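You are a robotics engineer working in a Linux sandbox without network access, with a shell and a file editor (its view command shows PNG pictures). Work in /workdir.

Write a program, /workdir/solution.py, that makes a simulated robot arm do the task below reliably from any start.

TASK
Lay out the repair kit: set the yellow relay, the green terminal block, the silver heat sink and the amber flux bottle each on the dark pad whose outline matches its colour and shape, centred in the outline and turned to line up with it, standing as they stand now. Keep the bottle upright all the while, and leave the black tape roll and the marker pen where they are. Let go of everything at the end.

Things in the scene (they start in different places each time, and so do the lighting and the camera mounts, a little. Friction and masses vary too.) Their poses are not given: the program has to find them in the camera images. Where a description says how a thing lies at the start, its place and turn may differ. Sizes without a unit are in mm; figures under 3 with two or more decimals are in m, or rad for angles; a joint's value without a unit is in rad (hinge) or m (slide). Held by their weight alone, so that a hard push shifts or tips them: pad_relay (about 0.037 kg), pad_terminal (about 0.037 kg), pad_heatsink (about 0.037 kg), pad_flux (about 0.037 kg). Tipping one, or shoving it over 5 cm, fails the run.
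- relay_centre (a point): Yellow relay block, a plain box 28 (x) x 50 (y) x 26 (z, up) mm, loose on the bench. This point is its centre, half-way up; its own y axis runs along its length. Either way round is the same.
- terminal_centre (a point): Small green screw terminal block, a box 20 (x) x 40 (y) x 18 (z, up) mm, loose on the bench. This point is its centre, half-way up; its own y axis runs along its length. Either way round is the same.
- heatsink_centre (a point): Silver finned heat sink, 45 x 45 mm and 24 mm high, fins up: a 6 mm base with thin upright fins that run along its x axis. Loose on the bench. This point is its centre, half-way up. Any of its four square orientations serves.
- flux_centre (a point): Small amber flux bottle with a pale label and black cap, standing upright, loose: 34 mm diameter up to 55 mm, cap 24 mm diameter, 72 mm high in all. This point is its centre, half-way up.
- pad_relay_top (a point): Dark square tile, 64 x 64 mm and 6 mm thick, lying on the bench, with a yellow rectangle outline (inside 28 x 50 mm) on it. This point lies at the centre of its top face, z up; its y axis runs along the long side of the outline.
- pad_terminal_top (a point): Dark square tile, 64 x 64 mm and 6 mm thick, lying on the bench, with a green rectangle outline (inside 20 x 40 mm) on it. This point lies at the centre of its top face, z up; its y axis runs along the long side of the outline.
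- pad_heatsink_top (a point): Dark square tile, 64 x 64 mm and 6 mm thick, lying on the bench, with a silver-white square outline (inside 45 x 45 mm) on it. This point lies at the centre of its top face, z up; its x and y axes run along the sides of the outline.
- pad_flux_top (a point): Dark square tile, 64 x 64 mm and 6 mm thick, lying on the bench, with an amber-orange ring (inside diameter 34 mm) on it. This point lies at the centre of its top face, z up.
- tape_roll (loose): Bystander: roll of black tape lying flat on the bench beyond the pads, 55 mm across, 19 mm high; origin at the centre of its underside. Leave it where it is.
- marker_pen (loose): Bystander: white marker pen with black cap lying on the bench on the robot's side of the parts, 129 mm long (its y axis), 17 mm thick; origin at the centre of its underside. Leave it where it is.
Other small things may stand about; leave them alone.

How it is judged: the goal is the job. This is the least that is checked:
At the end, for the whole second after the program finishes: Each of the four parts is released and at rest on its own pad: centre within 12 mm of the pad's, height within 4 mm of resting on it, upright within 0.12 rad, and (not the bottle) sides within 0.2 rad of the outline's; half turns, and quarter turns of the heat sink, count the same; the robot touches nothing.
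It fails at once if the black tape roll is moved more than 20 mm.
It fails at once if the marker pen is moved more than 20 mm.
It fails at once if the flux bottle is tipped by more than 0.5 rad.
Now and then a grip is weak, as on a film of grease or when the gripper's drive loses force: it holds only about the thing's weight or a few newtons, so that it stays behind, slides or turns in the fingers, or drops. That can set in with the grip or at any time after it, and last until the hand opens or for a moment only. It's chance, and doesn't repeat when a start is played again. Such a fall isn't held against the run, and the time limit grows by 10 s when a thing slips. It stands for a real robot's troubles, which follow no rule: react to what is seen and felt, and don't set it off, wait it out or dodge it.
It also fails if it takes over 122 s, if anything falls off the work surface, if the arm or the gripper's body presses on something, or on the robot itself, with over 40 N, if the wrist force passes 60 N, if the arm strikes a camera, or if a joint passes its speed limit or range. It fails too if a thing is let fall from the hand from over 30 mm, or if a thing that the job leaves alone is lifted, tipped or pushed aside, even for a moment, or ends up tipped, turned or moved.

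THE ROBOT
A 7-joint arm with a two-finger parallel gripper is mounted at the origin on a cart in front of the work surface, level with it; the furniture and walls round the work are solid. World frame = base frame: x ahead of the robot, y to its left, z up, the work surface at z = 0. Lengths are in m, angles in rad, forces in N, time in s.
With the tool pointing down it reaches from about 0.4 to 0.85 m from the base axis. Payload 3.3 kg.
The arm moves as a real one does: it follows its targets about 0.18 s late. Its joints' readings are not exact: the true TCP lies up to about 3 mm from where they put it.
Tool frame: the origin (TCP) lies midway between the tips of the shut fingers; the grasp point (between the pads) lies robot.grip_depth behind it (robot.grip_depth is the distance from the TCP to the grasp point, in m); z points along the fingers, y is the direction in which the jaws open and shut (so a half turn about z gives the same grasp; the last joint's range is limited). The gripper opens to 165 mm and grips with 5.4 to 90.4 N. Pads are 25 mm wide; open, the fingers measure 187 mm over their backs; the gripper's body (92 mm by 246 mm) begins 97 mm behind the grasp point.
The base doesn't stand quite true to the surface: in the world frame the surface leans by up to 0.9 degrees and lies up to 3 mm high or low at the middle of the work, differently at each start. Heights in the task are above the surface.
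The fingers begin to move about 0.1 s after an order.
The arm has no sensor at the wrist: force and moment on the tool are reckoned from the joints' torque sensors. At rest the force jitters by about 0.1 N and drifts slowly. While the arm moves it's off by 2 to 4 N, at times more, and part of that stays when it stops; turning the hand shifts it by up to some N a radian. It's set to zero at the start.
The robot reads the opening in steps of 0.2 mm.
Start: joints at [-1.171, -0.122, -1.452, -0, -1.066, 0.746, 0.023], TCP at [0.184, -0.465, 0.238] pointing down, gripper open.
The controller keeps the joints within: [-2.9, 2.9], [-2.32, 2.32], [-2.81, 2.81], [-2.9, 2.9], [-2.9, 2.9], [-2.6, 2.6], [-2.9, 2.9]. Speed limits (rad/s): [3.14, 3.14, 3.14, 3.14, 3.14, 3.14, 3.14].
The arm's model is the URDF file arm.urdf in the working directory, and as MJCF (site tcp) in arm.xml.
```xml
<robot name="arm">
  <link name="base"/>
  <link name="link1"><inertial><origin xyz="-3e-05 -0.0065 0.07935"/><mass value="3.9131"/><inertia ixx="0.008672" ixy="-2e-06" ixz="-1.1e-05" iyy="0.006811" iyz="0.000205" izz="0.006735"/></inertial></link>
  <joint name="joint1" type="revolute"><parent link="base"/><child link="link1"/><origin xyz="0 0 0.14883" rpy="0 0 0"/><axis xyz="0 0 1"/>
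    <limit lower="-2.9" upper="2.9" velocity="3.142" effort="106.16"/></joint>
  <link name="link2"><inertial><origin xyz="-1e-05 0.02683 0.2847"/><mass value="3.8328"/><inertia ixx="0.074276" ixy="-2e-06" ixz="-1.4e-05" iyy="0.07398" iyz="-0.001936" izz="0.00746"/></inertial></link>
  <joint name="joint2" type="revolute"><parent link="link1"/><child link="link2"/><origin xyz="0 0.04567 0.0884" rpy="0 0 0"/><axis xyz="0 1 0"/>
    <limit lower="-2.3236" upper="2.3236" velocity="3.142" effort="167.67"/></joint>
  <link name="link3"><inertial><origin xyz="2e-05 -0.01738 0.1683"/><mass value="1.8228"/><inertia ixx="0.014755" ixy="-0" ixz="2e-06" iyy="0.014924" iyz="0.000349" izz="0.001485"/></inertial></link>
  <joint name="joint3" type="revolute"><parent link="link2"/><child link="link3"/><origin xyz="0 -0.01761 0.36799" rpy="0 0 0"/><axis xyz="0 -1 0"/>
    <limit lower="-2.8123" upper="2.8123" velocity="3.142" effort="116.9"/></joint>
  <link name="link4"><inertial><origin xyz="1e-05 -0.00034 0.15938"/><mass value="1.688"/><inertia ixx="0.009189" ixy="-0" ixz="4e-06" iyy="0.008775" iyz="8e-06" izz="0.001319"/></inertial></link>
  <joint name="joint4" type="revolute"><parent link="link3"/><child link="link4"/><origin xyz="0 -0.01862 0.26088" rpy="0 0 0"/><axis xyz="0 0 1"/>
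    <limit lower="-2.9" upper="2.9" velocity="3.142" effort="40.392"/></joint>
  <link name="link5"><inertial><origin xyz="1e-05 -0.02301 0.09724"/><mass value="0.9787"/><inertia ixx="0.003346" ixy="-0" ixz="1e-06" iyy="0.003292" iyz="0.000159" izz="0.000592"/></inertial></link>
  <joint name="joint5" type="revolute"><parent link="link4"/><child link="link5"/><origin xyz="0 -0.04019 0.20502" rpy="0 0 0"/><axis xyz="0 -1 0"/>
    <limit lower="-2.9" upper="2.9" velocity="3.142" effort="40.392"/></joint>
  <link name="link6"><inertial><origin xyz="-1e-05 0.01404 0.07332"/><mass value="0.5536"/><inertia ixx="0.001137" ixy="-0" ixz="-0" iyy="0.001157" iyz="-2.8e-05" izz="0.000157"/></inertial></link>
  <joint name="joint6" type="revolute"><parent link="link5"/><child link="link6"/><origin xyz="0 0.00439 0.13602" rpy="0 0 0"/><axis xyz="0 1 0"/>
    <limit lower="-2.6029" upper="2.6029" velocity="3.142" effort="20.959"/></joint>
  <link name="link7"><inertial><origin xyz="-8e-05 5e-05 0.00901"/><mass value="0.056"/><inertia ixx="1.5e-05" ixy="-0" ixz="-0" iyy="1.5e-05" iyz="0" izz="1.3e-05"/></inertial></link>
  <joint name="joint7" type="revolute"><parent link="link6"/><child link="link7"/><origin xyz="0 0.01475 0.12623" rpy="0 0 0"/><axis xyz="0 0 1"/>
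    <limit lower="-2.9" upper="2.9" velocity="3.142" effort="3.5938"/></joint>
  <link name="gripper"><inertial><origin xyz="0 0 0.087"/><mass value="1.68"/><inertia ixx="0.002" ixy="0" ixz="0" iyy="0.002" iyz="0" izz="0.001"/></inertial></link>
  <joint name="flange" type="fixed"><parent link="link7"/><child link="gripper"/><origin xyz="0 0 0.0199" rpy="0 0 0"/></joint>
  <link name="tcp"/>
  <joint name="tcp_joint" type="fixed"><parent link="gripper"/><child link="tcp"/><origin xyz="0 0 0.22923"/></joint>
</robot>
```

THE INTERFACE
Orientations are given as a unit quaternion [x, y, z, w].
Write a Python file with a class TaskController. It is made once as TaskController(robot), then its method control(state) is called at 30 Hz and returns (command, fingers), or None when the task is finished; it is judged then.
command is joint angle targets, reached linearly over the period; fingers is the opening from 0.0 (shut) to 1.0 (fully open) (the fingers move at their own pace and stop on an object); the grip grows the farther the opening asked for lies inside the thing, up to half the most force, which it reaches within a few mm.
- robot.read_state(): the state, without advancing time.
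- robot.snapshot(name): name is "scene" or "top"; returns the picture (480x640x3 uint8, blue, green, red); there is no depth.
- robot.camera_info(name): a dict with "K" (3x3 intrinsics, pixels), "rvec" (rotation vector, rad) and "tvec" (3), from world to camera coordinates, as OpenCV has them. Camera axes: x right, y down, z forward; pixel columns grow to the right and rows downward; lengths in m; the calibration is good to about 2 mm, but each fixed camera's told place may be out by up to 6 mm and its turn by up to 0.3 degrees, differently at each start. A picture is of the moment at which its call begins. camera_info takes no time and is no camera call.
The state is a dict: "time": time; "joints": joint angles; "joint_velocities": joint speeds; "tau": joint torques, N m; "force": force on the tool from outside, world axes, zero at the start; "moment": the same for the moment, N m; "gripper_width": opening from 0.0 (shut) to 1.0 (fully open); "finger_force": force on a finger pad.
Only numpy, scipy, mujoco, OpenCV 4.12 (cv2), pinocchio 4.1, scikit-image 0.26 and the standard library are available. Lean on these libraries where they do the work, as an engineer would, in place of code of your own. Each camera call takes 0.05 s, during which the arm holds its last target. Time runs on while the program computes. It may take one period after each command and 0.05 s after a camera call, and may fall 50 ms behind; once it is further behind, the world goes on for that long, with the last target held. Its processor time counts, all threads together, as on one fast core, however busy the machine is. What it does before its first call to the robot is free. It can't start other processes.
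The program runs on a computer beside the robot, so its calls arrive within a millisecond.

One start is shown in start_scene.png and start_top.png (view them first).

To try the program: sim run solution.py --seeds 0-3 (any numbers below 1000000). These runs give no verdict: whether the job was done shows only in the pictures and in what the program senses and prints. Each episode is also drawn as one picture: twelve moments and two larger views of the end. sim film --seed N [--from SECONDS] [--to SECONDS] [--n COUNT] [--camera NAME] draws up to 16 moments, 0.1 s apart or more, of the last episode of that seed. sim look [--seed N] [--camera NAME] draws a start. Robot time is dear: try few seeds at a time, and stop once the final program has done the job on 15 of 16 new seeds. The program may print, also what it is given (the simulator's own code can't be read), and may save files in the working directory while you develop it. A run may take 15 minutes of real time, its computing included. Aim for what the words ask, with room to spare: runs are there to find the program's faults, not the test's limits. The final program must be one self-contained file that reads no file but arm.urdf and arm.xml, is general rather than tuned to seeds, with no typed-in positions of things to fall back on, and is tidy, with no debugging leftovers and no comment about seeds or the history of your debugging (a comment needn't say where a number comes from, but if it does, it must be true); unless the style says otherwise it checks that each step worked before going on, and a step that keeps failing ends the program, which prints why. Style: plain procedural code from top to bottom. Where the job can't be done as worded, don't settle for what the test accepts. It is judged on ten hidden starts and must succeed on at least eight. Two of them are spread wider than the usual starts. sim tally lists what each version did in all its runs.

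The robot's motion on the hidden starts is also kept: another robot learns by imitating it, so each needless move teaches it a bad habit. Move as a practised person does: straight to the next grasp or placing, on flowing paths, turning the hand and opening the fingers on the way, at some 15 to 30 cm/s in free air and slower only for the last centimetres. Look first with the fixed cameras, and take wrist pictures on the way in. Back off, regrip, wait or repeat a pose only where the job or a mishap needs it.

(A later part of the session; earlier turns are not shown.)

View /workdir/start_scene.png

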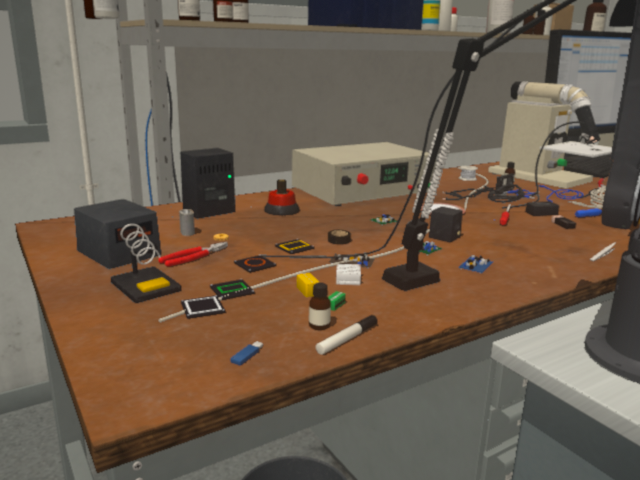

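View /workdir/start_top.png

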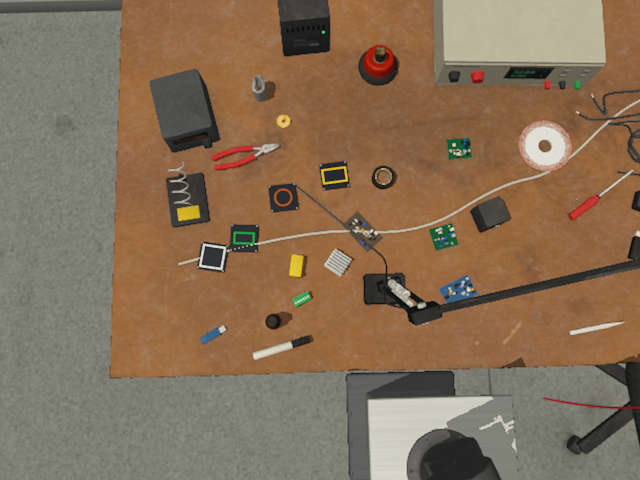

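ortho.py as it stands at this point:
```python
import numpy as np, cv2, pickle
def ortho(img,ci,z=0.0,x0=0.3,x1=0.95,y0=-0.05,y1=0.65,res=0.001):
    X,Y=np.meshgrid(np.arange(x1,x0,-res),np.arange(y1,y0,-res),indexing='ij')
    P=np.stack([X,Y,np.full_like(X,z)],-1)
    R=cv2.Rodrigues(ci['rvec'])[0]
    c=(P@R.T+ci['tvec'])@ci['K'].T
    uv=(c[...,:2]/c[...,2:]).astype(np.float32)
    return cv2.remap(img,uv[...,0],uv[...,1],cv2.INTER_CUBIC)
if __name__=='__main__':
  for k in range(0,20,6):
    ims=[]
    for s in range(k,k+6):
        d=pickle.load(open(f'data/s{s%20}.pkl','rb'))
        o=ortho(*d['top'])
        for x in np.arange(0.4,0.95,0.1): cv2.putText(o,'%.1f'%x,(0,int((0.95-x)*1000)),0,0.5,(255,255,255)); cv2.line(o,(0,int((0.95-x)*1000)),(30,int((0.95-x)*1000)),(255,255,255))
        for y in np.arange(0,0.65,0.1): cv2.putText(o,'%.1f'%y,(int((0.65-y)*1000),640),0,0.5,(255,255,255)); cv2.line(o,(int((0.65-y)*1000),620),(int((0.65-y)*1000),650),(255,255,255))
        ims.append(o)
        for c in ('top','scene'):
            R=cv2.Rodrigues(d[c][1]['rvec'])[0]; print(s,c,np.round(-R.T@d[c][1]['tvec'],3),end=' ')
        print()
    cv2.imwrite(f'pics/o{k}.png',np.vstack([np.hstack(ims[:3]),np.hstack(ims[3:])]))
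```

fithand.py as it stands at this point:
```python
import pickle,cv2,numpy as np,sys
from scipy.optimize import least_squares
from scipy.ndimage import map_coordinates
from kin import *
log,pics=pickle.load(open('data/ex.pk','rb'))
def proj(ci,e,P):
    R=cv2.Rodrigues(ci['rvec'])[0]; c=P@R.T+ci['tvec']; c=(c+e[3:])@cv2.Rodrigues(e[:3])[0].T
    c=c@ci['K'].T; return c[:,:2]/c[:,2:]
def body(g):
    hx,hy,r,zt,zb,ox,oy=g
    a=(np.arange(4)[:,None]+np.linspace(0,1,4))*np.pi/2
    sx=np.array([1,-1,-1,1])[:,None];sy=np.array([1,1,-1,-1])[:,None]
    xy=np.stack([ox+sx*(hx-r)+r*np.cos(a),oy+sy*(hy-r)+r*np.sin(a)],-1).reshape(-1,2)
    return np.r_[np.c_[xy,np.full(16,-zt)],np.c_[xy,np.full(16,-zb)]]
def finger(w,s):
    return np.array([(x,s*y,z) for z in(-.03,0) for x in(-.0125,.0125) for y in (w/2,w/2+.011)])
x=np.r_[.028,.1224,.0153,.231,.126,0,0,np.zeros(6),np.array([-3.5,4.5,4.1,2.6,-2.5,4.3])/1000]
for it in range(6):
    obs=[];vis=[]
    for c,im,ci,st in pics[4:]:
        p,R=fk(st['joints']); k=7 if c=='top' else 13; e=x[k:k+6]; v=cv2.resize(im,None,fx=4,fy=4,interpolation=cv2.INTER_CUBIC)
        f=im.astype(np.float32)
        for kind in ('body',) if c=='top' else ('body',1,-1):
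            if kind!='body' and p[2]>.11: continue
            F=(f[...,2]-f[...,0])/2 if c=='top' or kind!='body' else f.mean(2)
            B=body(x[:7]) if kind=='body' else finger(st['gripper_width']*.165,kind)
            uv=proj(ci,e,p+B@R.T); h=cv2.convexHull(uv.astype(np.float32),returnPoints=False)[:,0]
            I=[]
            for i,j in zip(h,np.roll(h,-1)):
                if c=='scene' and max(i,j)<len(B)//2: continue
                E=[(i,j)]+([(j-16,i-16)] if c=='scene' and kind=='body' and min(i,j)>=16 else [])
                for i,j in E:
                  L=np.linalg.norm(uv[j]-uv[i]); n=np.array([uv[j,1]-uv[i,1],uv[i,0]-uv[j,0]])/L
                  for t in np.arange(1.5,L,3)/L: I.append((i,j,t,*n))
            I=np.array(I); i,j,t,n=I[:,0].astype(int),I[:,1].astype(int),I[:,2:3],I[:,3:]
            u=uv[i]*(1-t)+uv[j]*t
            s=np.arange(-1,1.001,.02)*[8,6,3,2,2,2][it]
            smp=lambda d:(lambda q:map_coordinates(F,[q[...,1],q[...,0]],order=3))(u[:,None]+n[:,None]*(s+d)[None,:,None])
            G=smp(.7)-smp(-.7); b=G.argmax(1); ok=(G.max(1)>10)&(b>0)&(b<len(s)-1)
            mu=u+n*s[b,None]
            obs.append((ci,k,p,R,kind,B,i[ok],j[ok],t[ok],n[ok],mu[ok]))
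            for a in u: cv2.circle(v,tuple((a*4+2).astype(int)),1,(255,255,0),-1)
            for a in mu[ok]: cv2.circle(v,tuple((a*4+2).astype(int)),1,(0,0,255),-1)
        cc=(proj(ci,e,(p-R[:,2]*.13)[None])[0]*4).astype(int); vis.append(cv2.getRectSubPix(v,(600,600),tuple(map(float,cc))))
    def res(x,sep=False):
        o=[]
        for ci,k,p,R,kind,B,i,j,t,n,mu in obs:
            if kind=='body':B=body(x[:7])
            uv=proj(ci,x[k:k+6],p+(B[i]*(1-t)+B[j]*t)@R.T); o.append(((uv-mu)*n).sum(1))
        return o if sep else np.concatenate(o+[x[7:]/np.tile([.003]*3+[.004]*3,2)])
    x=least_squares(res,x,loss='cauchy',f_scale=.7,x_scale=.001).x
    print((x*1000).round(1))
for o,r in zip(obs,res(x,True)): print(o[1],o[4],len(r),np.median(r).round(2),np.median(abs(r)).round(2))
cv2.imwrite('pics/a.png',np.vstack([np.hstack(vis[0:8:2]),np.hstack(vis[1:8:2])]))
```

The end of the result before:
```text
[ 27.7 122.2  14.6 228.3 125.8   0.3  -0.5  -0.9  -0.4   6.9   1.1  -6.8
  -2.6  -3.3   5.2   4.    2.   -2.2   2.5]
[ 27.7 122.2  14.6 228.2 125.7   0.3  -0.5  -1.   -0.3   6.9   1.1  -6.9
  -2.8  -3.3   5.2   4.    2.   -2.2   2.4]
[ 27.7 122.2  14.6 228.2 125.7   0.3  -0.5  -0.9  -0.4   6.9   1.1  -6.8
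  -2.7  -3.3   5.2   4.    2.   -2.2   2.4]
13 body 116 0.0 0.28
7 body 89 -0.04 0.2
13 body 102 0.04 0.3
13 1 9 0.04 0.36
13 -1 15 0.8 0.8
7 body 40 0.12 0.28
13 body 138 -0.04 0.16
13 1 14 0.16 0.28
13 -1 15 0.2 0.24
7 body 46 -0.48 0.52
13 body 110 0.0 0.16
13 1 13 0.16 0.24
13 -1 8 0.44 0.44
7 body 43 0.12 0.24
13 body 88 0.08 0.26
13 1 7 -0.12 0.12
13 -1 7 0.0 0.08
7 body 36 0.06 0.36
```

```bash
cd /workdir; python3 -c "import mujoco,scipy;print(mujoco.__version__,scipy.__version__)"; cat > p1.py <<'E'
"""Lay out the repair kit: set four parts on their matching pads.

The parts and pads are found in the top picture. On the way in, both cameras are
calibrated against the robot's own hand, which also gives the height of the bench.
Each part is then gripped, carried low, set down by touch and checked by eye.

A hand pose is (x, y, z, yaw, lean): the TCP with the tool pointing down, the turn of
the hand (the jaws close along y at yaw 0) and the angle of joint 6, which fixes the
arm's redundancy. A thing's pose is (x, y, yaw).
"""
import itertools
from types import SimpleNamespace

import cv2
import mujoco
import numpy as np
from scipy.interpolate import BPoly
from scipy.ndimage import convolve1d, map_coordinates
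from scipy.optimize import least_squares

cv2.setNumThreads(1)

# ---------------------------------------------------------------- the job

# grip_z: height of the fingertips above the part's underside. It is high enough that a
# part which slips falls clear of the fingers; the bottle hangs upright by its cap.
PARTS = {
    "relay": dict(size=(0.028, 0.050, 0.026), colour="yellow", period=np.pi, grip_z=0.009),
    "terminal": dict(size=(0.020, 0.040, 0.018), colour="green", period=np.pi, grip_z=0.006),
    "heat sink": dict(size=(0.045, 0.045, 0.024), colour="pale", period=np.pi / 2, grip_z=0.008),
    "bottle": dict(size=(0.034, 0.034, 0.072), colour="amber", period=None, grip_z=0.059),
}
BOTTLE_CAP = 0.024
BOTTLE_LABEL = (0.005, 0.031)
PAD_SIDE, PAD_HEIGHT, OUTLINE = 0.064, 0.006, 0.004

# The part of the bench that is searched, and the size of a cell of its map.
X_RANGE, Y_RANGE, CELL = (0.23, 0.84), (-0.02, 0.66), 0.002
CLUTTER_HEIGHT = 0.022

# Fixed furniture beside the work, as capsules (end, end, radius).
FURNITURE = [
    ((0.392, 0.095, 0.000), (0.392, 0.135, 0.000), 0.040),   # lamp foot
    ((0.390, 0.113, 0.020), (0.390, 0.113, 0.110), 0.028),   # lamp post
    ((0.390, 0.113, 0.110), (0.315, 0.092, 0.410), 0.038),   # lamp column
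    ((0.315, 0.092, 0.420), (0.390, -0.250, 0.480), 0.030),  # lamp boom
    ((0.585, 0.560, 0.000), (0.640, 0.570, 0.000), 0.042),   # soldering stand
    ((0.595, 0.560, 0.055), (0.660, 0.563, 0.095), 0.028),   # its coil
]

# ---------------------------------------------------------------- the robot

DT = 1 / 30
STROKE = 0.165
FINGER_WIDTH, FINGER_THICKNESS = 0.025, 0.011
# The hand's housing as the cameras see it: half sizes, corner radius, heights above the TCP.
HOUSING_HALF, HOUSING_CORNER, HOUSING_Z = (0.0277, 0.1223), 0.015, (0.1257, 0.2283)

MODEL = mujoco.MjModel.from_xml_path("arm.xml")
DATA = mujoco.MjData(MODEL)
LINKS = MODEL.body_pos[1:]
SHOULDER_Z = LINKS[0, 2] + LINKS[1, 2]
UPPER_ARM, FOREARM, WRIST = LINKS[2, 2], LINKS[3, 2] + LINKS[4, 2], LINKS[5, 2]
TOOL = LINKS[6, 2] + LINKS[7, 2] + MODEL.site("tcp").pos[2]
SIDE_OFFSET = LINKS[:, 1].sum()


class Stop(Exception):
    """A step has failed for good."""


def wrap(angle, period=2 * np.pi):
    return (angle + period / 2) % period - period / 2


def turn(yaw):
    return np.array([[np.cos(yaw), -np.sin(yaw)], [np.sin(yaw), np.cos(yaw)]])


def tcp_frame(joints):
    DATA.qpos[:] = joints
    mujoco.mj_kinematics(MODEL, DATA)
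    return DATA.site("tcp").xpos.copy(), DATA.site("tcp").xmat.reshape(3, 3).copy()


def joints_for(pose):
    """With joint 4 at zero the arm is planar, so the joints follow in closed form."""
    x, y, z, yaw, lean = pose
    reach = np.sqrt(x * x + y * y - SIDE_OFFSET ** 2)
    swing = np.arctan2(y, x) - np.arctan2(SIDE_OFFSET, reach)
    out = reach - WRIST * np.sin(lean)
    up = z + TOOL + WRIST * np.cos(lean) - SHOULDER_Z
    cosine = (out ** 2 + up ** 2 - UPPER_ARM ** 2 - FOREARM ** 2) / (2 * UPPER_ARM * FOREARM)
    if cosine > 0.99:
        raise Stop(f"({x:.2f}, {y:.2f}) is out of reach")
    elbow = np.arccos(cosine)
    shoulder = np.arctan2(out, up) - np.arctan2(FOREARM * np.sin(elbow), UPPER_ARM + FOREARM * cosine)
    return np.array([swing, shoulder, -elbow, 0, shoulder + elbow + lean - np.pi, lean, swing - yaw])


def hand_pose(xy, z, yaw):
    """The wrist stands upright near the base and leans far out: both keep it above the lamp."""
    return np.r_[xy, z, yaw, np.interp(np.hypot(*xy), (0.52, 0.74), (0.1, 0.7))]


# ---------------------------------------------------------------- cameras

def told_camera(info):
    return SimpleNamespace(K=info["K"], R=cv2.Rodrigues(info["rvec"])[0], t=np.ravel(info["tvec"]))


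def corrected(camera, error):
    rotation = cv2.Rodrigues(error[:3])[0]
    return SimpleNamespace(K=camera.K, R=rotation @ camera.R, t=rotation @ (camera.t + error[3:]))


def project(camera, points):
    rays = (points @ camera.R.T + camera.t) @ camera.K.T
    return rays[..., :2] / rays[..., 2:]


def bench_z(bench, xy):
    """bench is (height, slope along x, slope along y) at the middle of the searched area."""
    return bench[0] + (xy - np.mean([X_RANGE, Y_RANGE], axis=1)) @ bench[1:]


def back_project(camera, pixels, bench, heights):
    """The points seen at the pixels, given their heights above the bench."""
    eye = -camera.R.T @ camera.t
    rays = np.c_[pixels, np.ones(len(pixels))] @ np.linalg.inv(camera.K).T @ camera.R
    along = (bench_z(bench, eye[:2]) + heights - eye[2]) / (rays[:, 2] - rays[:, :2] @ bench[1:])
    return eye + along[:, None] * rays


def bench_map(picture, camera, z):
    """The picture as seen square on at height z; rows run along y and columns along x."""
    cell_to_world = np.array([[CELL, 0, X_RANGE[0]], [0, CELL, Y_RANGE[0]], [0, 0, z], [0, 0, 1]])
    size = round(np.ptp(X_RANGE) / CELL), round(np.ptp(Y_RANGE) / CELL)
    return cv2.warpPerspective(picture, camera.K @ np.c_[camera.R, camera.t] @ cell_to_world, size,
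                               flags=cv2.INTER_LINEAR | cv2.WARP_INVERSE_MAP)


def cell_xy(cells):
    return np.array([X_RANGE[0], Y_RANGE[0]]) + CELL * np.asarray(cells)


def colour_masks(picture):
    """Which pixels have which colour; brightness is reckoned against the bench's."""
    hue, saturation, value = cv2.split(cv2.cvtColor(picture, cv2.COLOR_BGR2HSV))
    warm = (hue < 18) & (saturation > 75)
    value = value / np.float32(np.median(value[::4, ::4][warm[::4, ::4]]))
    masks = dict(yellow=(hue >= 19) & (hue < 42) & (saturation > 100) & (value > 0.5),
                 green=(hue >= 48) & (hue < 90) & (saturation > 70) & (value > 0.35),
                 pale=(saturation < 75) & (value > 0.72),
                 amber=warm & (value > 0.42),
                 dark=(value < 0.38) | (saturation < 75) & (value < 0.65))
    return {colour: mask.astype(np.float32) for colour, mask in masks.items()}


# ---------------------------------------------------------------- finding things

def outline_of(width, length, is_round):
    if is_round:
        angles = np.arange(16) * np.pi / 8
        return np.c_[np.cos(angles), np.sin(angles)] * width / 2
    return np.array([(1, 1), (-1, 1), (-1, -1), (1, -1)]) * (width / 2, length / 2)


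def new_things(name):
    """A part and its pad. layers are the (outline, bottom, top) prisms they look like, and
    mark_z the height of the point by which each is tracked."""
    spec = PARTS[name]
    width, length, height = spec["size"]
    is_round = spec["period"] is None
    body = outline_of(width, length, is_round)
    layers = [(body, 0, height)]
    if is_round:
        low, high = BOTTLE_LABEL
        layers = [(body, 0, low), (body, low, high), (body, high, 0.045),
                  (outline_of(BOTTLE_CAP, BOTTLE_CAP, True), 0.052, height)]
    part = SimpleNamespace(name=name, is_pad=False, layers=layers, mark_z=0.7 * height, base=0.0,
                           pose=None, **spec)
    band = outline_of(width + 2 * OUTLINE, length + 2 * OUTLINE, is_round)
    layers = [(outline_of(PAD_SIDE, PAD_SIDE, False), 0, PAD_HEIGHT),
              (band, PAD_HEIGHT, PAD_HEIGHT), (body, PAD_HEIGHT, PAD_HEIGHT)]
    pad = SimpleNamespace(name=f"{name}'s pad", is_pad=True, layers=layers, mark_z=PAD_HEIGHT, base=0.0,
                          pose=None, size=(PAD_SIDE, PAD_SIDE, PAD_HEIGHT), colour=spec["colour"],
                          period=spec["period"] or np.pi / 2)
    part.pad = pad
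    return part, pad


def stamp(outline, yaw, grow=0.0):
    """An outline, grown and turned, as a patch of the bench map."""
    corners = outline * (1 + grow / np.abs(outline).max(axis=0)) @ turn(yaw).T / CELL + 27
    patch = np.zeros((55, 55), np.uint8)
    cv2.fillConvexPoly(patch, np.round(corners * 16).astype(np.int32), 1, shift=4)
    return patch.astype(np.float32)


def share(mask, patch):
    """For every place on the map, the share of the patch that the mask fills there."""
    return cv2.filter2D(mask, -1, patch / patch.sum(), borderType=cv2.BORDER_CONSTANT)


def search(world, masks, thing, allowed):
    """The pose on the bench map that best has the thing's colours, and its score up to 1."""
    z = world.bench[0] + thing.mark_z
    colour = "dark" if thing.period is None else thing.colour
    own = bench_map(masks[colour], world.cameras["top"], z)
    dark = bench_map(masks["dark"], world.cameras["top"], z)
    best = (-np.inf, None)
    for yaw in np.arange(0, thing.period or 0.1, np.pi / 10):
        shapes = [stamp(outline, yaw, -0.001) for outline, _, _ in thing.layers]
        if thing.is_pad:
            tile, band, inner = shapes
            score = share(own, band - inner) + share(dark, np.maximum(tile - band, 0) + inner) - 1
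        else:
            outline = thing.layers[0][0]
            score = share(own, shapes[0]) - share(own, stamp(outline, yaw, 0.012) - stamp(outline, yaw, 0.004))
        _, peak, _, cell = cv2.minMaxLoc(score, allowed)
        if peak > best[0]:
            best = (peak, np.r_[cell_xy(cell), yaw])
    return best


def faces(world, camera, thing, pose):
    """The thing's faces in a picture, as convex polygons in the order they cover each other."""
    floor = bench_z(world.bench, pose[:2]) + thing.base
    polygons = []
    for outline, bottom, top in thing.layers:
        xy = pose[:2] + outline @ turn(pose[2]).T
        rings = [project(camera, np.c_[xy, np.full(len(xy), floor + z)]) for z in (bottom, top)]
        if top > bottom and not thing.is_pad:
            polygons.append(np.vstack(rings))
        if thing.period is not None or top == thing.size[2]:
            polygons.append(np.vstack(rings) if thing.is_pad and top > bottom else rings[1])
    return polygons


def coverage(polygon, pixels, blur):
    """How much of each pixel a convex polygon covers, with soft edges."""
    corners = polygon[cv2.convexHull(polygon.astype(np.float32), returnPoints=False)[:, 0]]
    edges = np.roll(corners, -1, axis=0) - corners
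    normals = edges[:, ::-1] * (1, -1) / np.linalg.norm(edges, axis=1, keepdims=True)
    outside = (normals @ pixels.T - (normals * corners).sum(axis=1)[:, None]).max(axis=0)
    return 0.5 - 0.5 * np.tanh(outside / blur)


def fit(world, name, picture, thing, start, with_yaw=True):
    """Refine a pose until a drawing of the thing among its neighbours matches the picture.
    The colours of the faces are solved for along the way, so the lighting does not matter."""
    camera = world.cameras[name]
    x, y, w, h = cv2.boundingRect(np.vstack(faces(world, camera, thing, start)).astype(np.float32))
    columns, rows = np.meshgrid(np.arange(x - 5, x + w + 5).clip(0, 639), np.arange(y - 5, y + h + 5).clip(0, 479))
    pixels = np.c_[columns.ravel(), rows.ravel()].astype(float)
    seen = picture[rows.ravel(), columns.ravel()].astype(float)

    def depth_order(other):
        return not other.is_pad, -np.linalg.norm(camera.R @ np.r_[other.pose[:2], 0] + camera.t)

    behind, before = [np.ones(len(pixels))], []
    for other in sorted((t for t in world.things if t.pose is not None and t is not thing), key=depth_order):
        polygons = faces(world, camera, other, other.pose)
        corners = np.vstack(polygons)
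        if (corners.max(axis=0) > pixels[0]).all() and (corners.min(axis=0) < pixels[-1]).all():
            is_before = depth_order(other) > depth_order(SimpleNamespace(is_pad=thing.is_pad, pose=start))
            (before if is_before else behind).extend(coverage(p, pixels, 0.8) for p in polygons)

    def posed(change):
        return start + np.r_[change[:2] * 0.001, change[2] * 0.04 if len(change) > 2 else 0]

    def mismatch(change):
        own = [coverage(p, pixels, 0.8) for p in faces(world, camera, thing, posed(change - 100))]
        shown = np.array(behind + own + before)
        shown[:-1] *= np.cumprod(1 - shown[:0:-1], axis=0)[::-1]
        colours = np.linalg.solve(shown @ shown.T + 1e-3 * np.eye(len(shown)), shown @ seen)
        return (shown.T @ colours - seen).ravel()

    guess = np.full(3 if with_yaw and thing.period else 2, 100.0)
    return posed(least_squares(mismatch, guess, method="lm", diff_step=1e-3, xtol=3e-4, ftol=1e-4, max_nfev=60).x - 100)
E
cat > tv.py <<'E'
from p1 import *
import pickle,time
from ortho import ortho
ims=[]
for s in range(20):
    d=pickle.load(open(f'data/s{s}.pkl','rb'))
    w=SimpleNamespace(cameras={c:told_camera(d[c][1]) for c in('top','scene')},bench=np.zeros(3))
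    pp=[new_things(n) for n in PARTS]; w.things=[p[1] for p in pp]+[p[0] for p in pp]
    t=time.process_time(); pic=d['top'][0]; masks=colour_masks(pic)
    allowed=np.ones(bench_map(pic,w.cameras['top'],0).shape[:2],np.uint8)
    for a,b,r in FURNITURE:
        if a[2]==0: cv2.line(allowed,*[tuple(np.round((np.array(e[:2])-cell_xy((0,0)))/CELL).astype(int)) for e in(a,b)],0,int(2*r/CELL))
    out='';tf=0
    v=cv2.resize(pic,None,fx=3,fy=3,interpolation=cv2.INTER_CUBIC)
    for th in w.things:
        sc,p=search(w,masks,th,allowed)
        t1=time.process_time();th.pose=fit(w,'top',pic,th,p);tf+=time.process_time()-t1
        cv2.circle(allowed,tuple(np.round((p[:2]-cell_xy((0,0)))/CELL).astype(int)),16 if th.is_pad else 10,0,-1)
        t1=time.process_time();a2=allowed.copy();cv2.circle(a2,tuple(np.round((p[:2]-cell_xy((0,0)))/CELL).astype(int)),20,0,-1);s2,_=search(w,masks,th,a2);t+=time.process_time()-t1
        out+=' %.2f/%.2f(%.0f,%.0f)'%(sc,s2,1000*np.linalg.norm((th.pose-p)[:2]),np.degrees((th.pose-p)[2]))
        for f in faces(w,w.cameras['top'],th,th.pose)[-1:]: cv2.polylines(v,[np.round((cv2.convexHull(f.astype(np.float32))*3+1)*16).astype(np.int32)],True,(255,0,255),1,cv2.LINE_AA,4)
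    print(s,out,'%.2f %.2f'%(time.process_time()-t,tf))
    ims.append(v[450:1100,600:1250])
cv2.imwrite('pics/a.png',np.vstack([np.hstack(ims[i:i+4]) for i in(0,4,8)]))
E
OMP_NUM_THREADS=1 python3 tv.py
```

View /workdir/pics/a.png

```text
3.10.0 1.16.1
0  0.56/0.00(1,-6) 0.75/0.00(1,5) 0.53/0.00(1,6) 0.70/0.27(2,10) 0.98/0.54(2,-4) 0.72/0.66(3,1) 0.96/0.42(2,-7) 0.91/0.71(1,0) 0.78 0.08
1  0.62/0.00(1,-5) 0.75/0.00(2,-3) 0.63/0.00(1,1) 0.75/0.25(1,-2) 0.96/0.54(1,7) 0.68/0.61(1,5) 0.97/0.42(1,6) 0.86/0.68(0,0) 0.76 0.07
2  0.60/0.00(1,6) 0.73/0.00(1,5) 0.53/0.00(1,8) 0.77/0.28(1,3) 0.97/0.57(1,6) 0.72/0.69(0,-2) 0.99/0.42(0,3) 0.88/0.68(2,0) 0.76 0.07
3  0.68/0.00(2,2) 0.39/0.00(0,8) 0.70/0.00(1,0) 0.65/0.26(1,-5) 0.99/0.54(0,5) 0.65/0.62(11,-5) 0.96/0.43(2,-7) 0.95/0.68(3,0) 0.77 0.09
4  0.63/0.00(1,6) 0.63/0.00(1,9) 0.69/0.00(1,-1) 0.73/0.26(1,-4) 0.97/0.60(0,-4) 0.78/0.67(1,-0) 0.93/0.40(1,8) 0.88/0.66(0,0) 0.74 0.07
5  0.53/0.00(1,8) 0.67/0.00(1,-9) 0.64/0.00(1,-2) 0.73/0.29(0,10) 0.97/0.59(2,6) 0.71/0.68(0,-8) 0.95/0.41(0,9) 0.93/0.67(2,0) 0.73 0.07
6  0.62/0.00(1,-3) 0.72/0.00(1,-5) 0.53/0.00(1,-8) 0.73/0.26(0,8) 0.98/0.49(1,-2) 0.74/0.62(0,2) 0.96/0.42(1,8) 0.63/0.59(3,0) 0.73 0.07
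7  0.71/0.00(1,0) 0.80/0.00(1,-2) 0.59/0.00(1,6) 0.77/0.27(0,-1) 0.99/0.60(1,3) 0.71/0.69(0,-6) 0.97/0.42(1,6) 0.93/0.71(3,0) 0.72 0.06
8  0.55/0.00(1,8) 0.73/0.00(1,-4) 0.48/0.00(1,-7) 0.75/0.29(1,-1) 0.99/0.59(0,-1) 0.71/0.69(1,7) 0.97/0.40(1,6) 0.92/0.70(2,0) 0.73 0.06
9  0.55/0.00(1,8) 0.70/0.00(1,-6) 0.59/0.00(1,6) 0.76/0.30(0,8) 0.98/0.53(1,5) 0.73/0.67(1,-3) 0.89/0.42(1,8) 0.91/0.68(1,0) 0.71 0.07
10  0.54/0.00(1,8) 0.62/0.00(0,-8) 0.58/0.00(1,-5) 0.74/0.27(0,-6) 0.98/0.52(1,-2) 0.67/0.67(6,3) 0.96/0.43(1,8) 0.69/0.65(7,0) 0.72 0.09
11  0.63/0.00(1,5) 0.66/0.00(1,8) 0.67/0.00(1,0) 0.73/0.28(1,-9) 0.98/0.55(1,-3) 0.71/0.66(1,7) 0.98/0.40(2,-3) 0.88/0.68(2,0) 0.71 0.07
12  0.48/0.00(1,-9) 0.68/0.00(0,7) 0.65/0.00(1,1) 0.76/0.28(1,-0) 0.95/0.58(1,6) 0.71/0.68(1,3) 0.99/0.41(1,-1) 0.96/0.68(4,0) 0.69 0.06
13  0.63/0.00(1,-5) 0.72/0.00(2,-2) 0.54/0.00(1,-7) 0.76/0.25(1,-6) 0.99/0.56(1,1) 0.68/0.67(6,-4) 0.91/0.43(0,-2) 0.69/0.65(7,0) 0.71 0.09
14  0.58/0.00(1,-7) 0.72/0.00(2,7) 0.58/0.00(1,6) 0.76/0.29(1,-0) 0.95/0.54(1,6) 0.70/0.63(1,-4) 0.99/0.45(0,0) 0.81/0.67(3,0) 0.67 0.07
15  0.49/0.00(1,8) 0.62/0.00(1,-8) 0.68/0.00(1,1) 0.72/0.25(1,9) 0.96/0.56(2,7) 0.72/0.61(1,-4) 0.92/0.42(2,4) 0.60/0.54(3,0) 0.72 0.08
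16  0.65/0.00(1,-4) 0.67/0.00(1,-8) 0.58/0.00(1,6) 0.75/0.28(1,-4) 0.97/0.61(0,-6) 0.72/0.62(1,4) 0.97/0.42(1,8) 0.92/0.67(1,0) 0.70 0.07
17  0.62/0.00(2,-4) 0.75/0.00(2,3) 0.65/0.00(0,3) 0.77/0.26(0,5) 0.94/0.59(1,7) 0.68/0.67(1,7) 0.85/0.41(2,-13) 0.68/0.62(8,0) 0.72 0.09
18  0.56/0.00(1,6) 0.71/0.00(2,2) 0.52/0.00(1,7) 0.74/0.29(1,4) 0.99/0.54(2,1) 0.72/0.61(2,-1) 0.99/0.43(1,-1) 0.93/0.69(1,0) 0.68 0.06
19  0.61/0.00(0,6) 0.78/0.00(1,1) 0.60/0.00(1,-2) 0.73/0.28(1,3) 0.96/0.56(1,4) 0.71/0.60(1,3) 0.96/0.42(0,7) 0.68/0.64(7,0) 0.70 0.07
```

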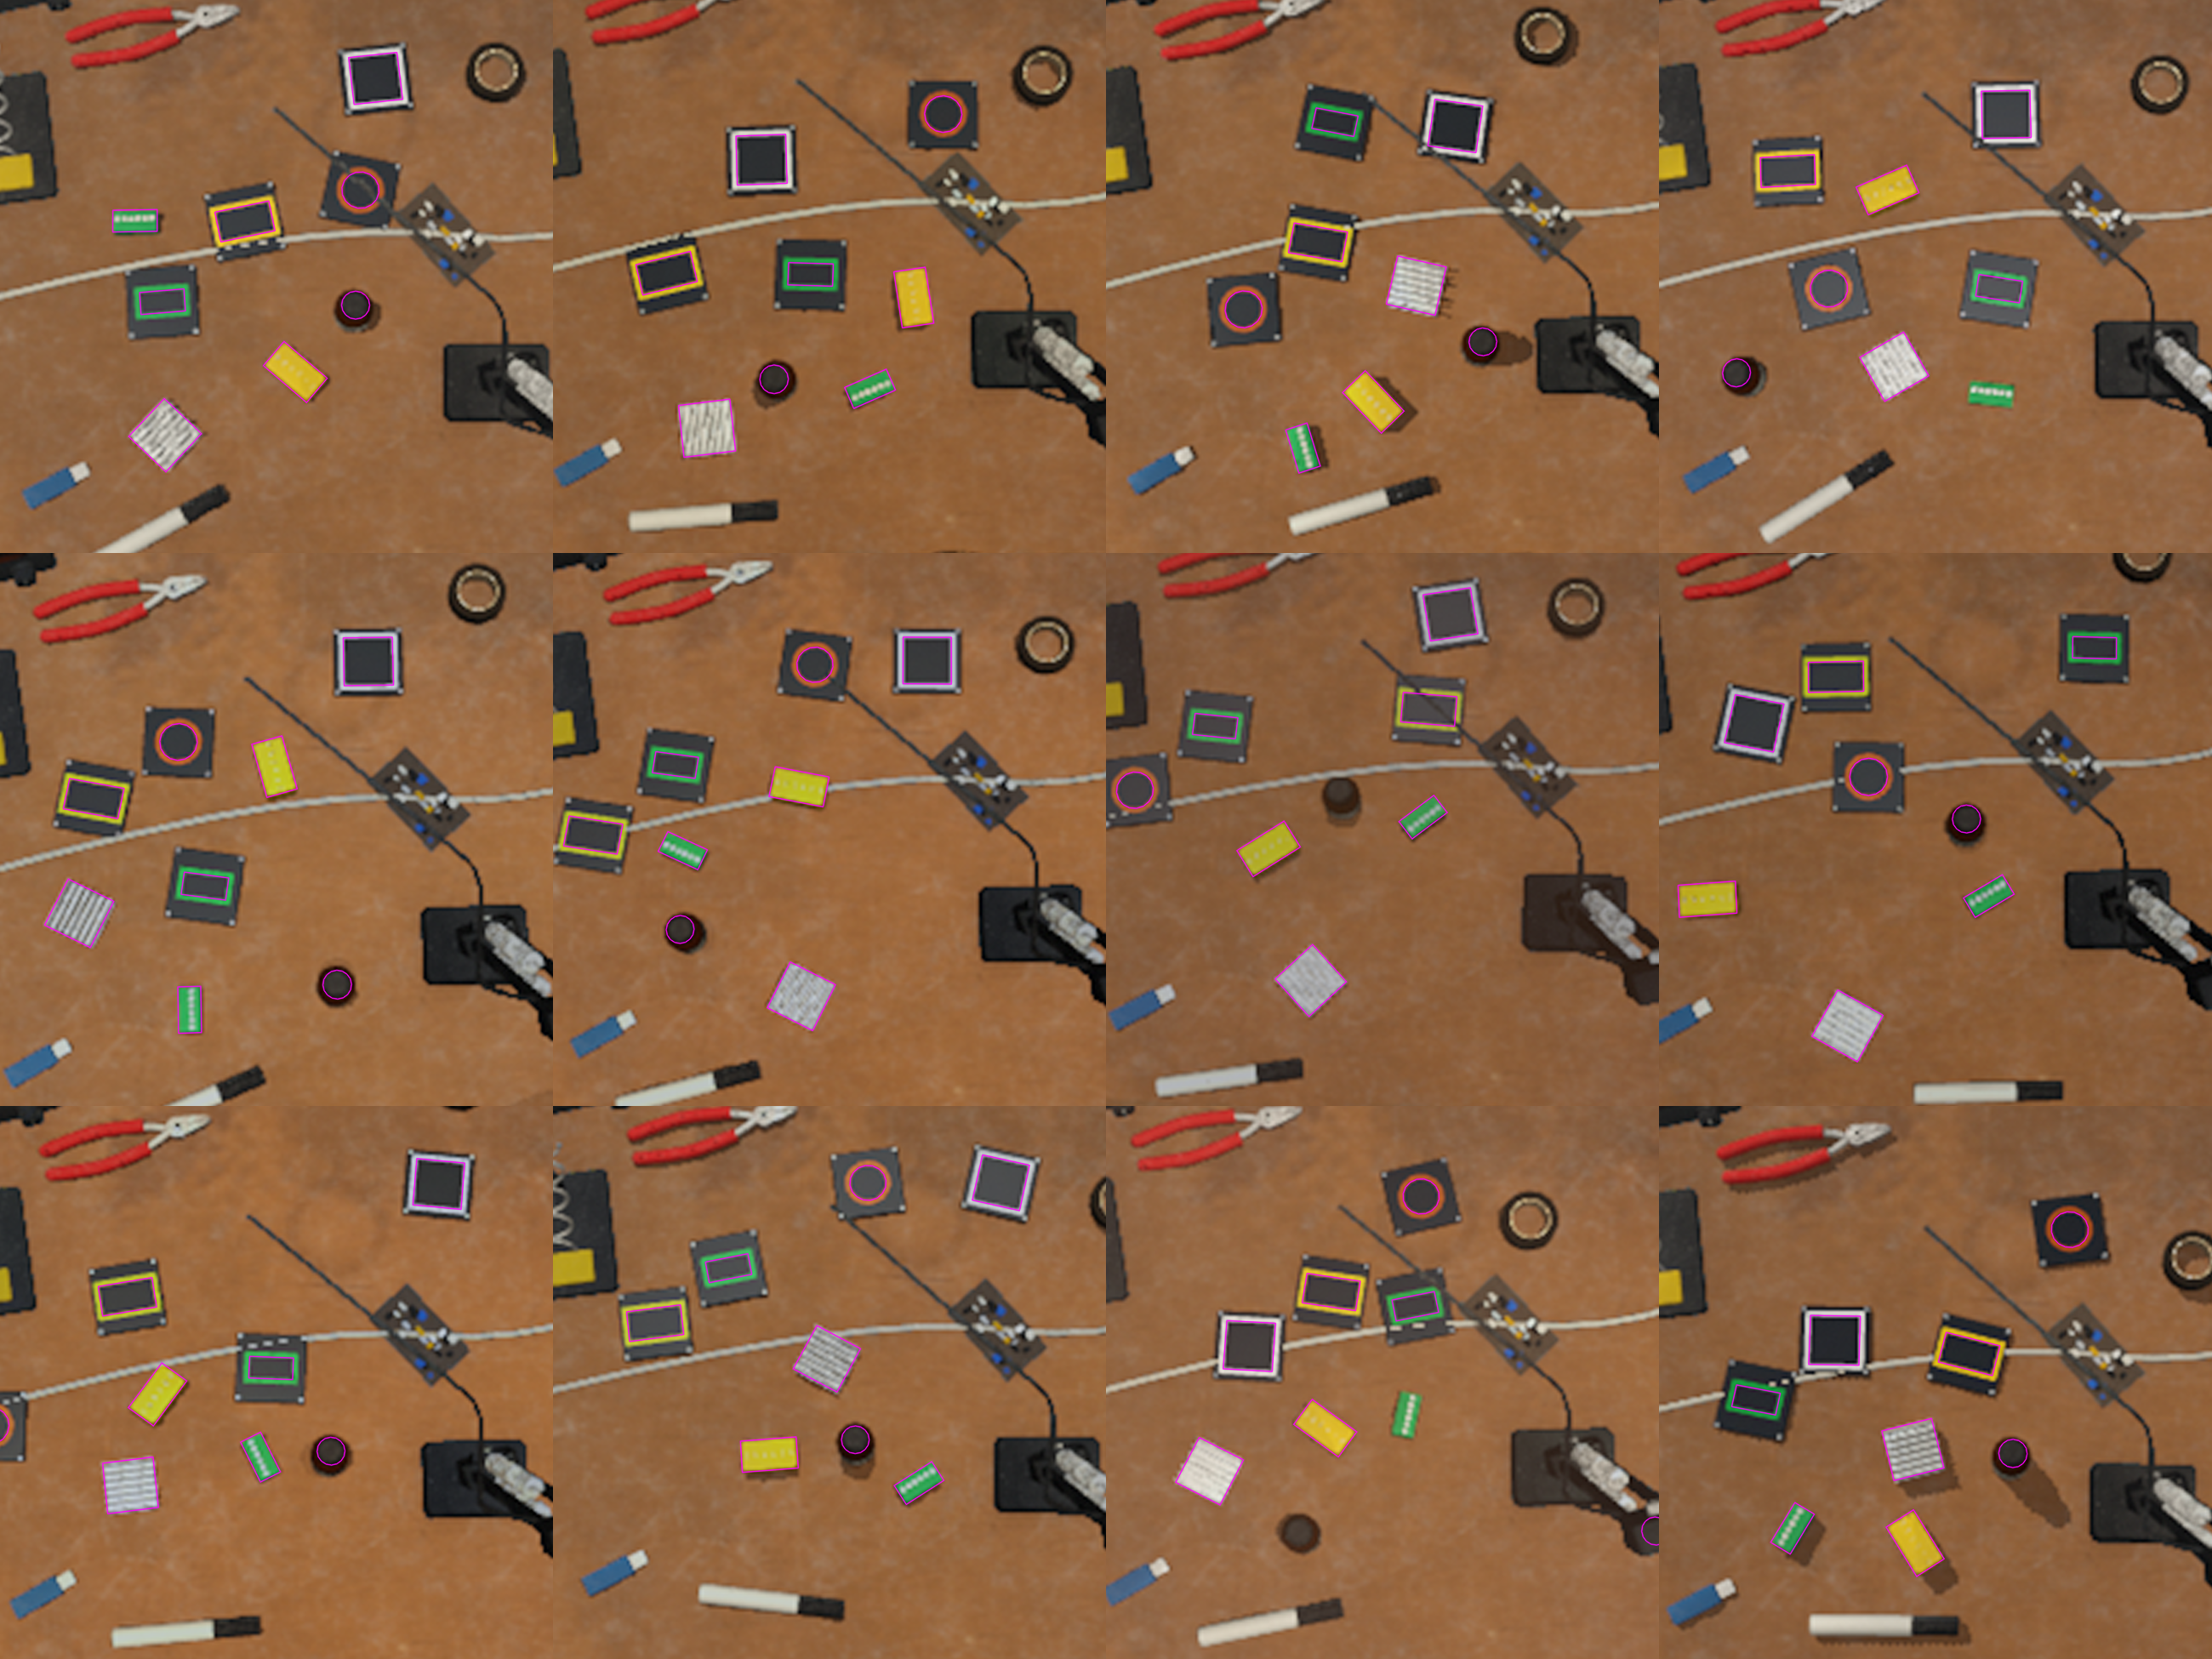

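```bash
cd /workdir; python3 - <<'E'
s=open('p1.py').read()
a=s.index('def colour_masks'); b=s.index('# ---------------------------------------------------------------- finding')
s=s[:a]+'''def colour_masks(picture):
    """Which pixels have which colour; brightness and warmth are reckoned against the bench's."""
    hue, saturation, value = cv2.split(cv2.cvtColor(picture, cv2.COLOR_BGR2HSV))
    warm = (hue < 18) & (saturation > 75)
    blue, _, red = np.median(picture[::4, ::4][warm[::4, ::4]], axis=0).astype(np.float32)
    value = value / red
    warmth = cv2.subtract(picture[..., 2], picture[..., 0]) / (red - blue)
    green = (hue >= 48) & (hue < 90) & (saturation > 70) & (value > 0.4)
    masks = dict(yellow=(hue >= 19) & (hue < 42) & (saturation > 100) & (value > 0.5),
                 green=green,
                 pale=(saturation < 75) & (value > 0.7),
                 amber=warm & (value > 0.35) & (warmth > 0.35),
                 dark=(value < 0.33) | (warmth < 0.35) & (value < 0.7) & ~green)
    return {colour: mask.astype(np.float32) for colour, mask in masks.items()}


'''+s[b:]
a=s.index('def stamp'); b=s.index('def faces')
s=s[:a]+'''def stamp(outline, yaw, grow=0.0):
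    """An outline, grown and turned, as a patch of the bench map."""
    corners = outline * (1 + grow / np.abs(outline).max(axis=0)) @ turn(yaw).T / CELL + 25
    patch = np.zeros((51, 51), np.uint8)
    cv2.fillConvexPoly(patch, np.round(corners * 16).astype(np.int32), 1, shift=4)
    return patch.astype(np.float32)


def contrast(mask, inside, outside=None):
    """For every place on the map: the share of inside that the mask fills, less that of outside."""
    kernel = inside / inside.sum() - (0 if outside is None else outside / outside.sum())
    return cv2.filter2D(mask, -1, kernel, borderType=cv2.BORDER_REPLICATE)


def search(world, masks, thing, allowed):
    """The best score (up to 1) for the thing's colours on the bench map, and the pose that has it."""
    def mapped(name, colour, z):
        return bench_map(masks[name][colour], world.cameras[name], world.bench[0] + z)

    own = mapped("top", "dark" if thing.period is None else thing.colour, thing.mark_z)
    outline = thing.layers[0][0]
    best = (-np.inf, None)
    for yaw in np.arange(0, thing.period or 0.1, np.pi / 10):
        if thing.is_pad:
            tile, band, inner = (stamp(layer[0], yaw, -0.001) for layer in thing.layers)
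            score = contrast(own, band - inner, inner) - contrast(own, np.maximum(tile - band, 0))
        else:
            score = contrast(own, stamp(outline, yaw, -0.001), stamp(outline, yaw, 0.012) - stamp(outline, yaw, 0.004))
        if thing.period is None:
            # From above the bottle is only a dark spot; from the side it is dark over a pale label.
            core = stamp(outline, 0, -0.006)
            side = np.minimum(contrast(mapped("scene", "pale", 0.020), core), contrast(mapped("scene", "dark", 0.050), core))
            score = (score + side) / 2
        _, peak, _, cell = cv2.minMaxLoc(score, allowed)
        if peak > best[0]:
            best = (peak, np.r_[cell_xy(cell), yaw])
    return best


'''+s[b:]
s=s.replace("""score = contrast(own, band - inner, inner) - contrast(own, np.maximum(tile - band, 0))""","""score = contrast(own, band - inner, np.maximum(tile - band, 0) + 3 * inner)""")
s=s.replace("(-0.02, 0.66)","(0.03, 0.66)")
open('p1.py','w').write(s)
t=open('tv.py').read().replace("masks=colour_masks(pic)","masks={c:colour_masks(d[c][0]) for c in('top','scene')}")
open('tv.py','w').write(t)
E
OMP_NUM_THREADS=1 python3 tv.py
```

```text
0  0.72/0.20(1,-6) 0.81/0.21(1,5) 0.70/0.26(1,6) 0.75/0.37(2,10) 0.98/0.54(2,-4) 0.72/0.13(3,1) 0.96/0.43(2,-7) 0.63/0.45(8,0) 0.38 0.07
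1  0.76/0.19(1,-5) 0.82/0.22(2,-3) 0.78/0.37(1,1) 0.79/0.36(1,-2) 0.96/0.54(1,7) 0.68/0.15(1,5) 0.97/0.43(1,6) 0.90/0.52(0,0) 0.35 0.06
2  0.75/0.19(1,6) 0.78/0.22(1,5) 0.68/0.38(1,8) 0.81/0.35(1,3) 0.97/0.57(1,6) 0.72/0.16(0,-2) 0.99/0.42(0,3) 0.73/0.53(6,0) 0.36 0.07
3  0.80/0.24(2,2) 0.74/0.21(0,8) 0.81/0.27(1,0) 0.80/0.38(1,-5) 0.99/0.54(0,5) 0.62/0.13(2,-8) 0.96/0.43(2,-7) 0.78/0.50(1,0) 0.36 0.06
4  0.75/0.19(1,6) 0.73/0.21(2,-9) 0.80/0.34(1,-1) 0.76/0.40(1,-4) 0.97/0.60(0,-4) 0.78/0.15(1,-0) 0.94/0.41(1,8) 0.50/0.43(12,0) 0.37 0.07
5  0.67/0.19(1,8) 0.77/0.22(1,-9) 0.77/0.26(1,-2) 0.79/0.28(0,-8) 0.97/0.59(2,6) 0.71/0.15(0,-8) 0.95/0.41(0,9) 0.73/0.49(5,0) 0.37 0.07
6  0.78/0.19(1,-3) 0.81/0.22(1,-5) 0.70/0.28(1,-8) 0.80/0.31(0,8) 0.98/0.49(1,-2) 0.74/0.13(0,2) 0.96/0.43(1,8) 0.48/0.44(8,0) 0.38 0.08
7  0.85/0.19(1,0) 0.85/0.21(3,-2) 0.75/0.28(1,6) 0.81/0.27(0,-1) 0.99/0.60(1,3) 0.71/0.20(0,-6) 0.97/0.44(1,6) 0.89/0.47(3,0) 0.35 0.05
8  0.69/0.19(1,8) 0.85/0.20(1,-4) 0.65/0.26(1,-7) 0.81/0.35(1,-1) 0.99/0.59(0,-1) 0.71/0.14(1,7) 0.97/0.40(1,6) 0.45/0.45(5,0) 0.37 0.07
9  0.71/0.19(1,8) 0.79/0.20(1,-6) 0.75/0.30(1,6) 0.81/0.28(0,8) 0.98/0.53(1,5) 0.73/0.13(1,-3) 0.89/0.42(1,8) 0.89/0.46(4,0) 0.37 0.07
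10  0.69/0.18(1,8) 0.75/0.20(0,-8) 0.73/0.32(1,-5) 0.79/0.33(0,-6) 0.98/0.52(1,-2) 0.67/0.13(1,5) 0.96/0.43(1,8) 0.50/0.48(2,0) 0.37 0.06
11  0.74/0.19(1,5) 0.78/0.21(1,8) 0.80/0.41(1,0) 0.77/0.34(1,9) 0.98/0.55(1,-3) 0.71/0.15(1,7) 0.98/0.41(2,-3) 0.79/0.54(3,0) 0.39 0.07
12  0.65/0.19(1,-9) 0.79/0.22(0,7) 0.81/0.34(1,1) 0.81/0.25(1,-0) 0.95/0.58(1,6) 0.71/0.18(1,3) 0.99/0.41(1,-1) 0.50/0.46(2,0) 0.36 0.06
13  0.77/0.20(1,-5) 0.85/0.22(2,-2) 0.70/0.36(1,-7) 0.80/0.36(1,-6) 0.99/0.56(1,1) 0.67/0.15(1,-1) 0.91/0.43(0,-2) 0.68/0.47(7,0) 0.37 0.07
14  0.70/0.19(1,-7) 0.80/0.22(2,7) 0.73/0.29(1,6) 0.80/0.34(1,-0) 0.95/0.54(1,6) 0.70/0.17(1,-4) 0.99/0.45(0,0) 0.56/0.52(11,0) 0.39 0.09
15  0.65/0.17(1,8) 0.73/0.20(1,-8) 0.82/0.34(1,1) 0.77/0.31(1,9) 0.96/0.56(2,7) 0.72/0.13(1,-4) 0.92/0.42(2,4) 0.76/0.50(7,0) 0.36 0.07
16  0.77/0.19(1,-4) 0.75/0.21(1,-8) 0.73/0.37(1,6) 0.79/0.34(1,-4) 0.97/0.61(0,-6) 0.72/0.17(1,4) 0.97/0.42(1,8) 0.84/0.46(4,0) 0.35 0.06
17  0.77/0.20(1,-4) 0.85/0.21(2,3) 0.79/0.38(0,3) 0.81/0.31(0,5) 0.94/0.59(1,7) 0.68/0.15(1,7) 0.85/0.41(2,-13) 0.71/0.44(12,0) 0.37 0.08
18  0.72/0.19(1,6) 0.80/0.22(2,2) 0.69/0.26(1,7) 0.80/0.34(1,4) 0.99/0.54(2,1) 0.71/0.18(2,-1) 0.99/0.43(1,-1) 0.64/0.51(8,0) 0.36 0.06
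19  0.77/0.20(0,6) 0.85/0.21(1,1) 0.77/0.27(1,-2) 0.79/0.32(1,3) 0.96/0.56(1,4) 0.71/0.13(1,3) 0.96/0.43(0,7) 0.74/0.48(5,0) 0.36 0.06
```

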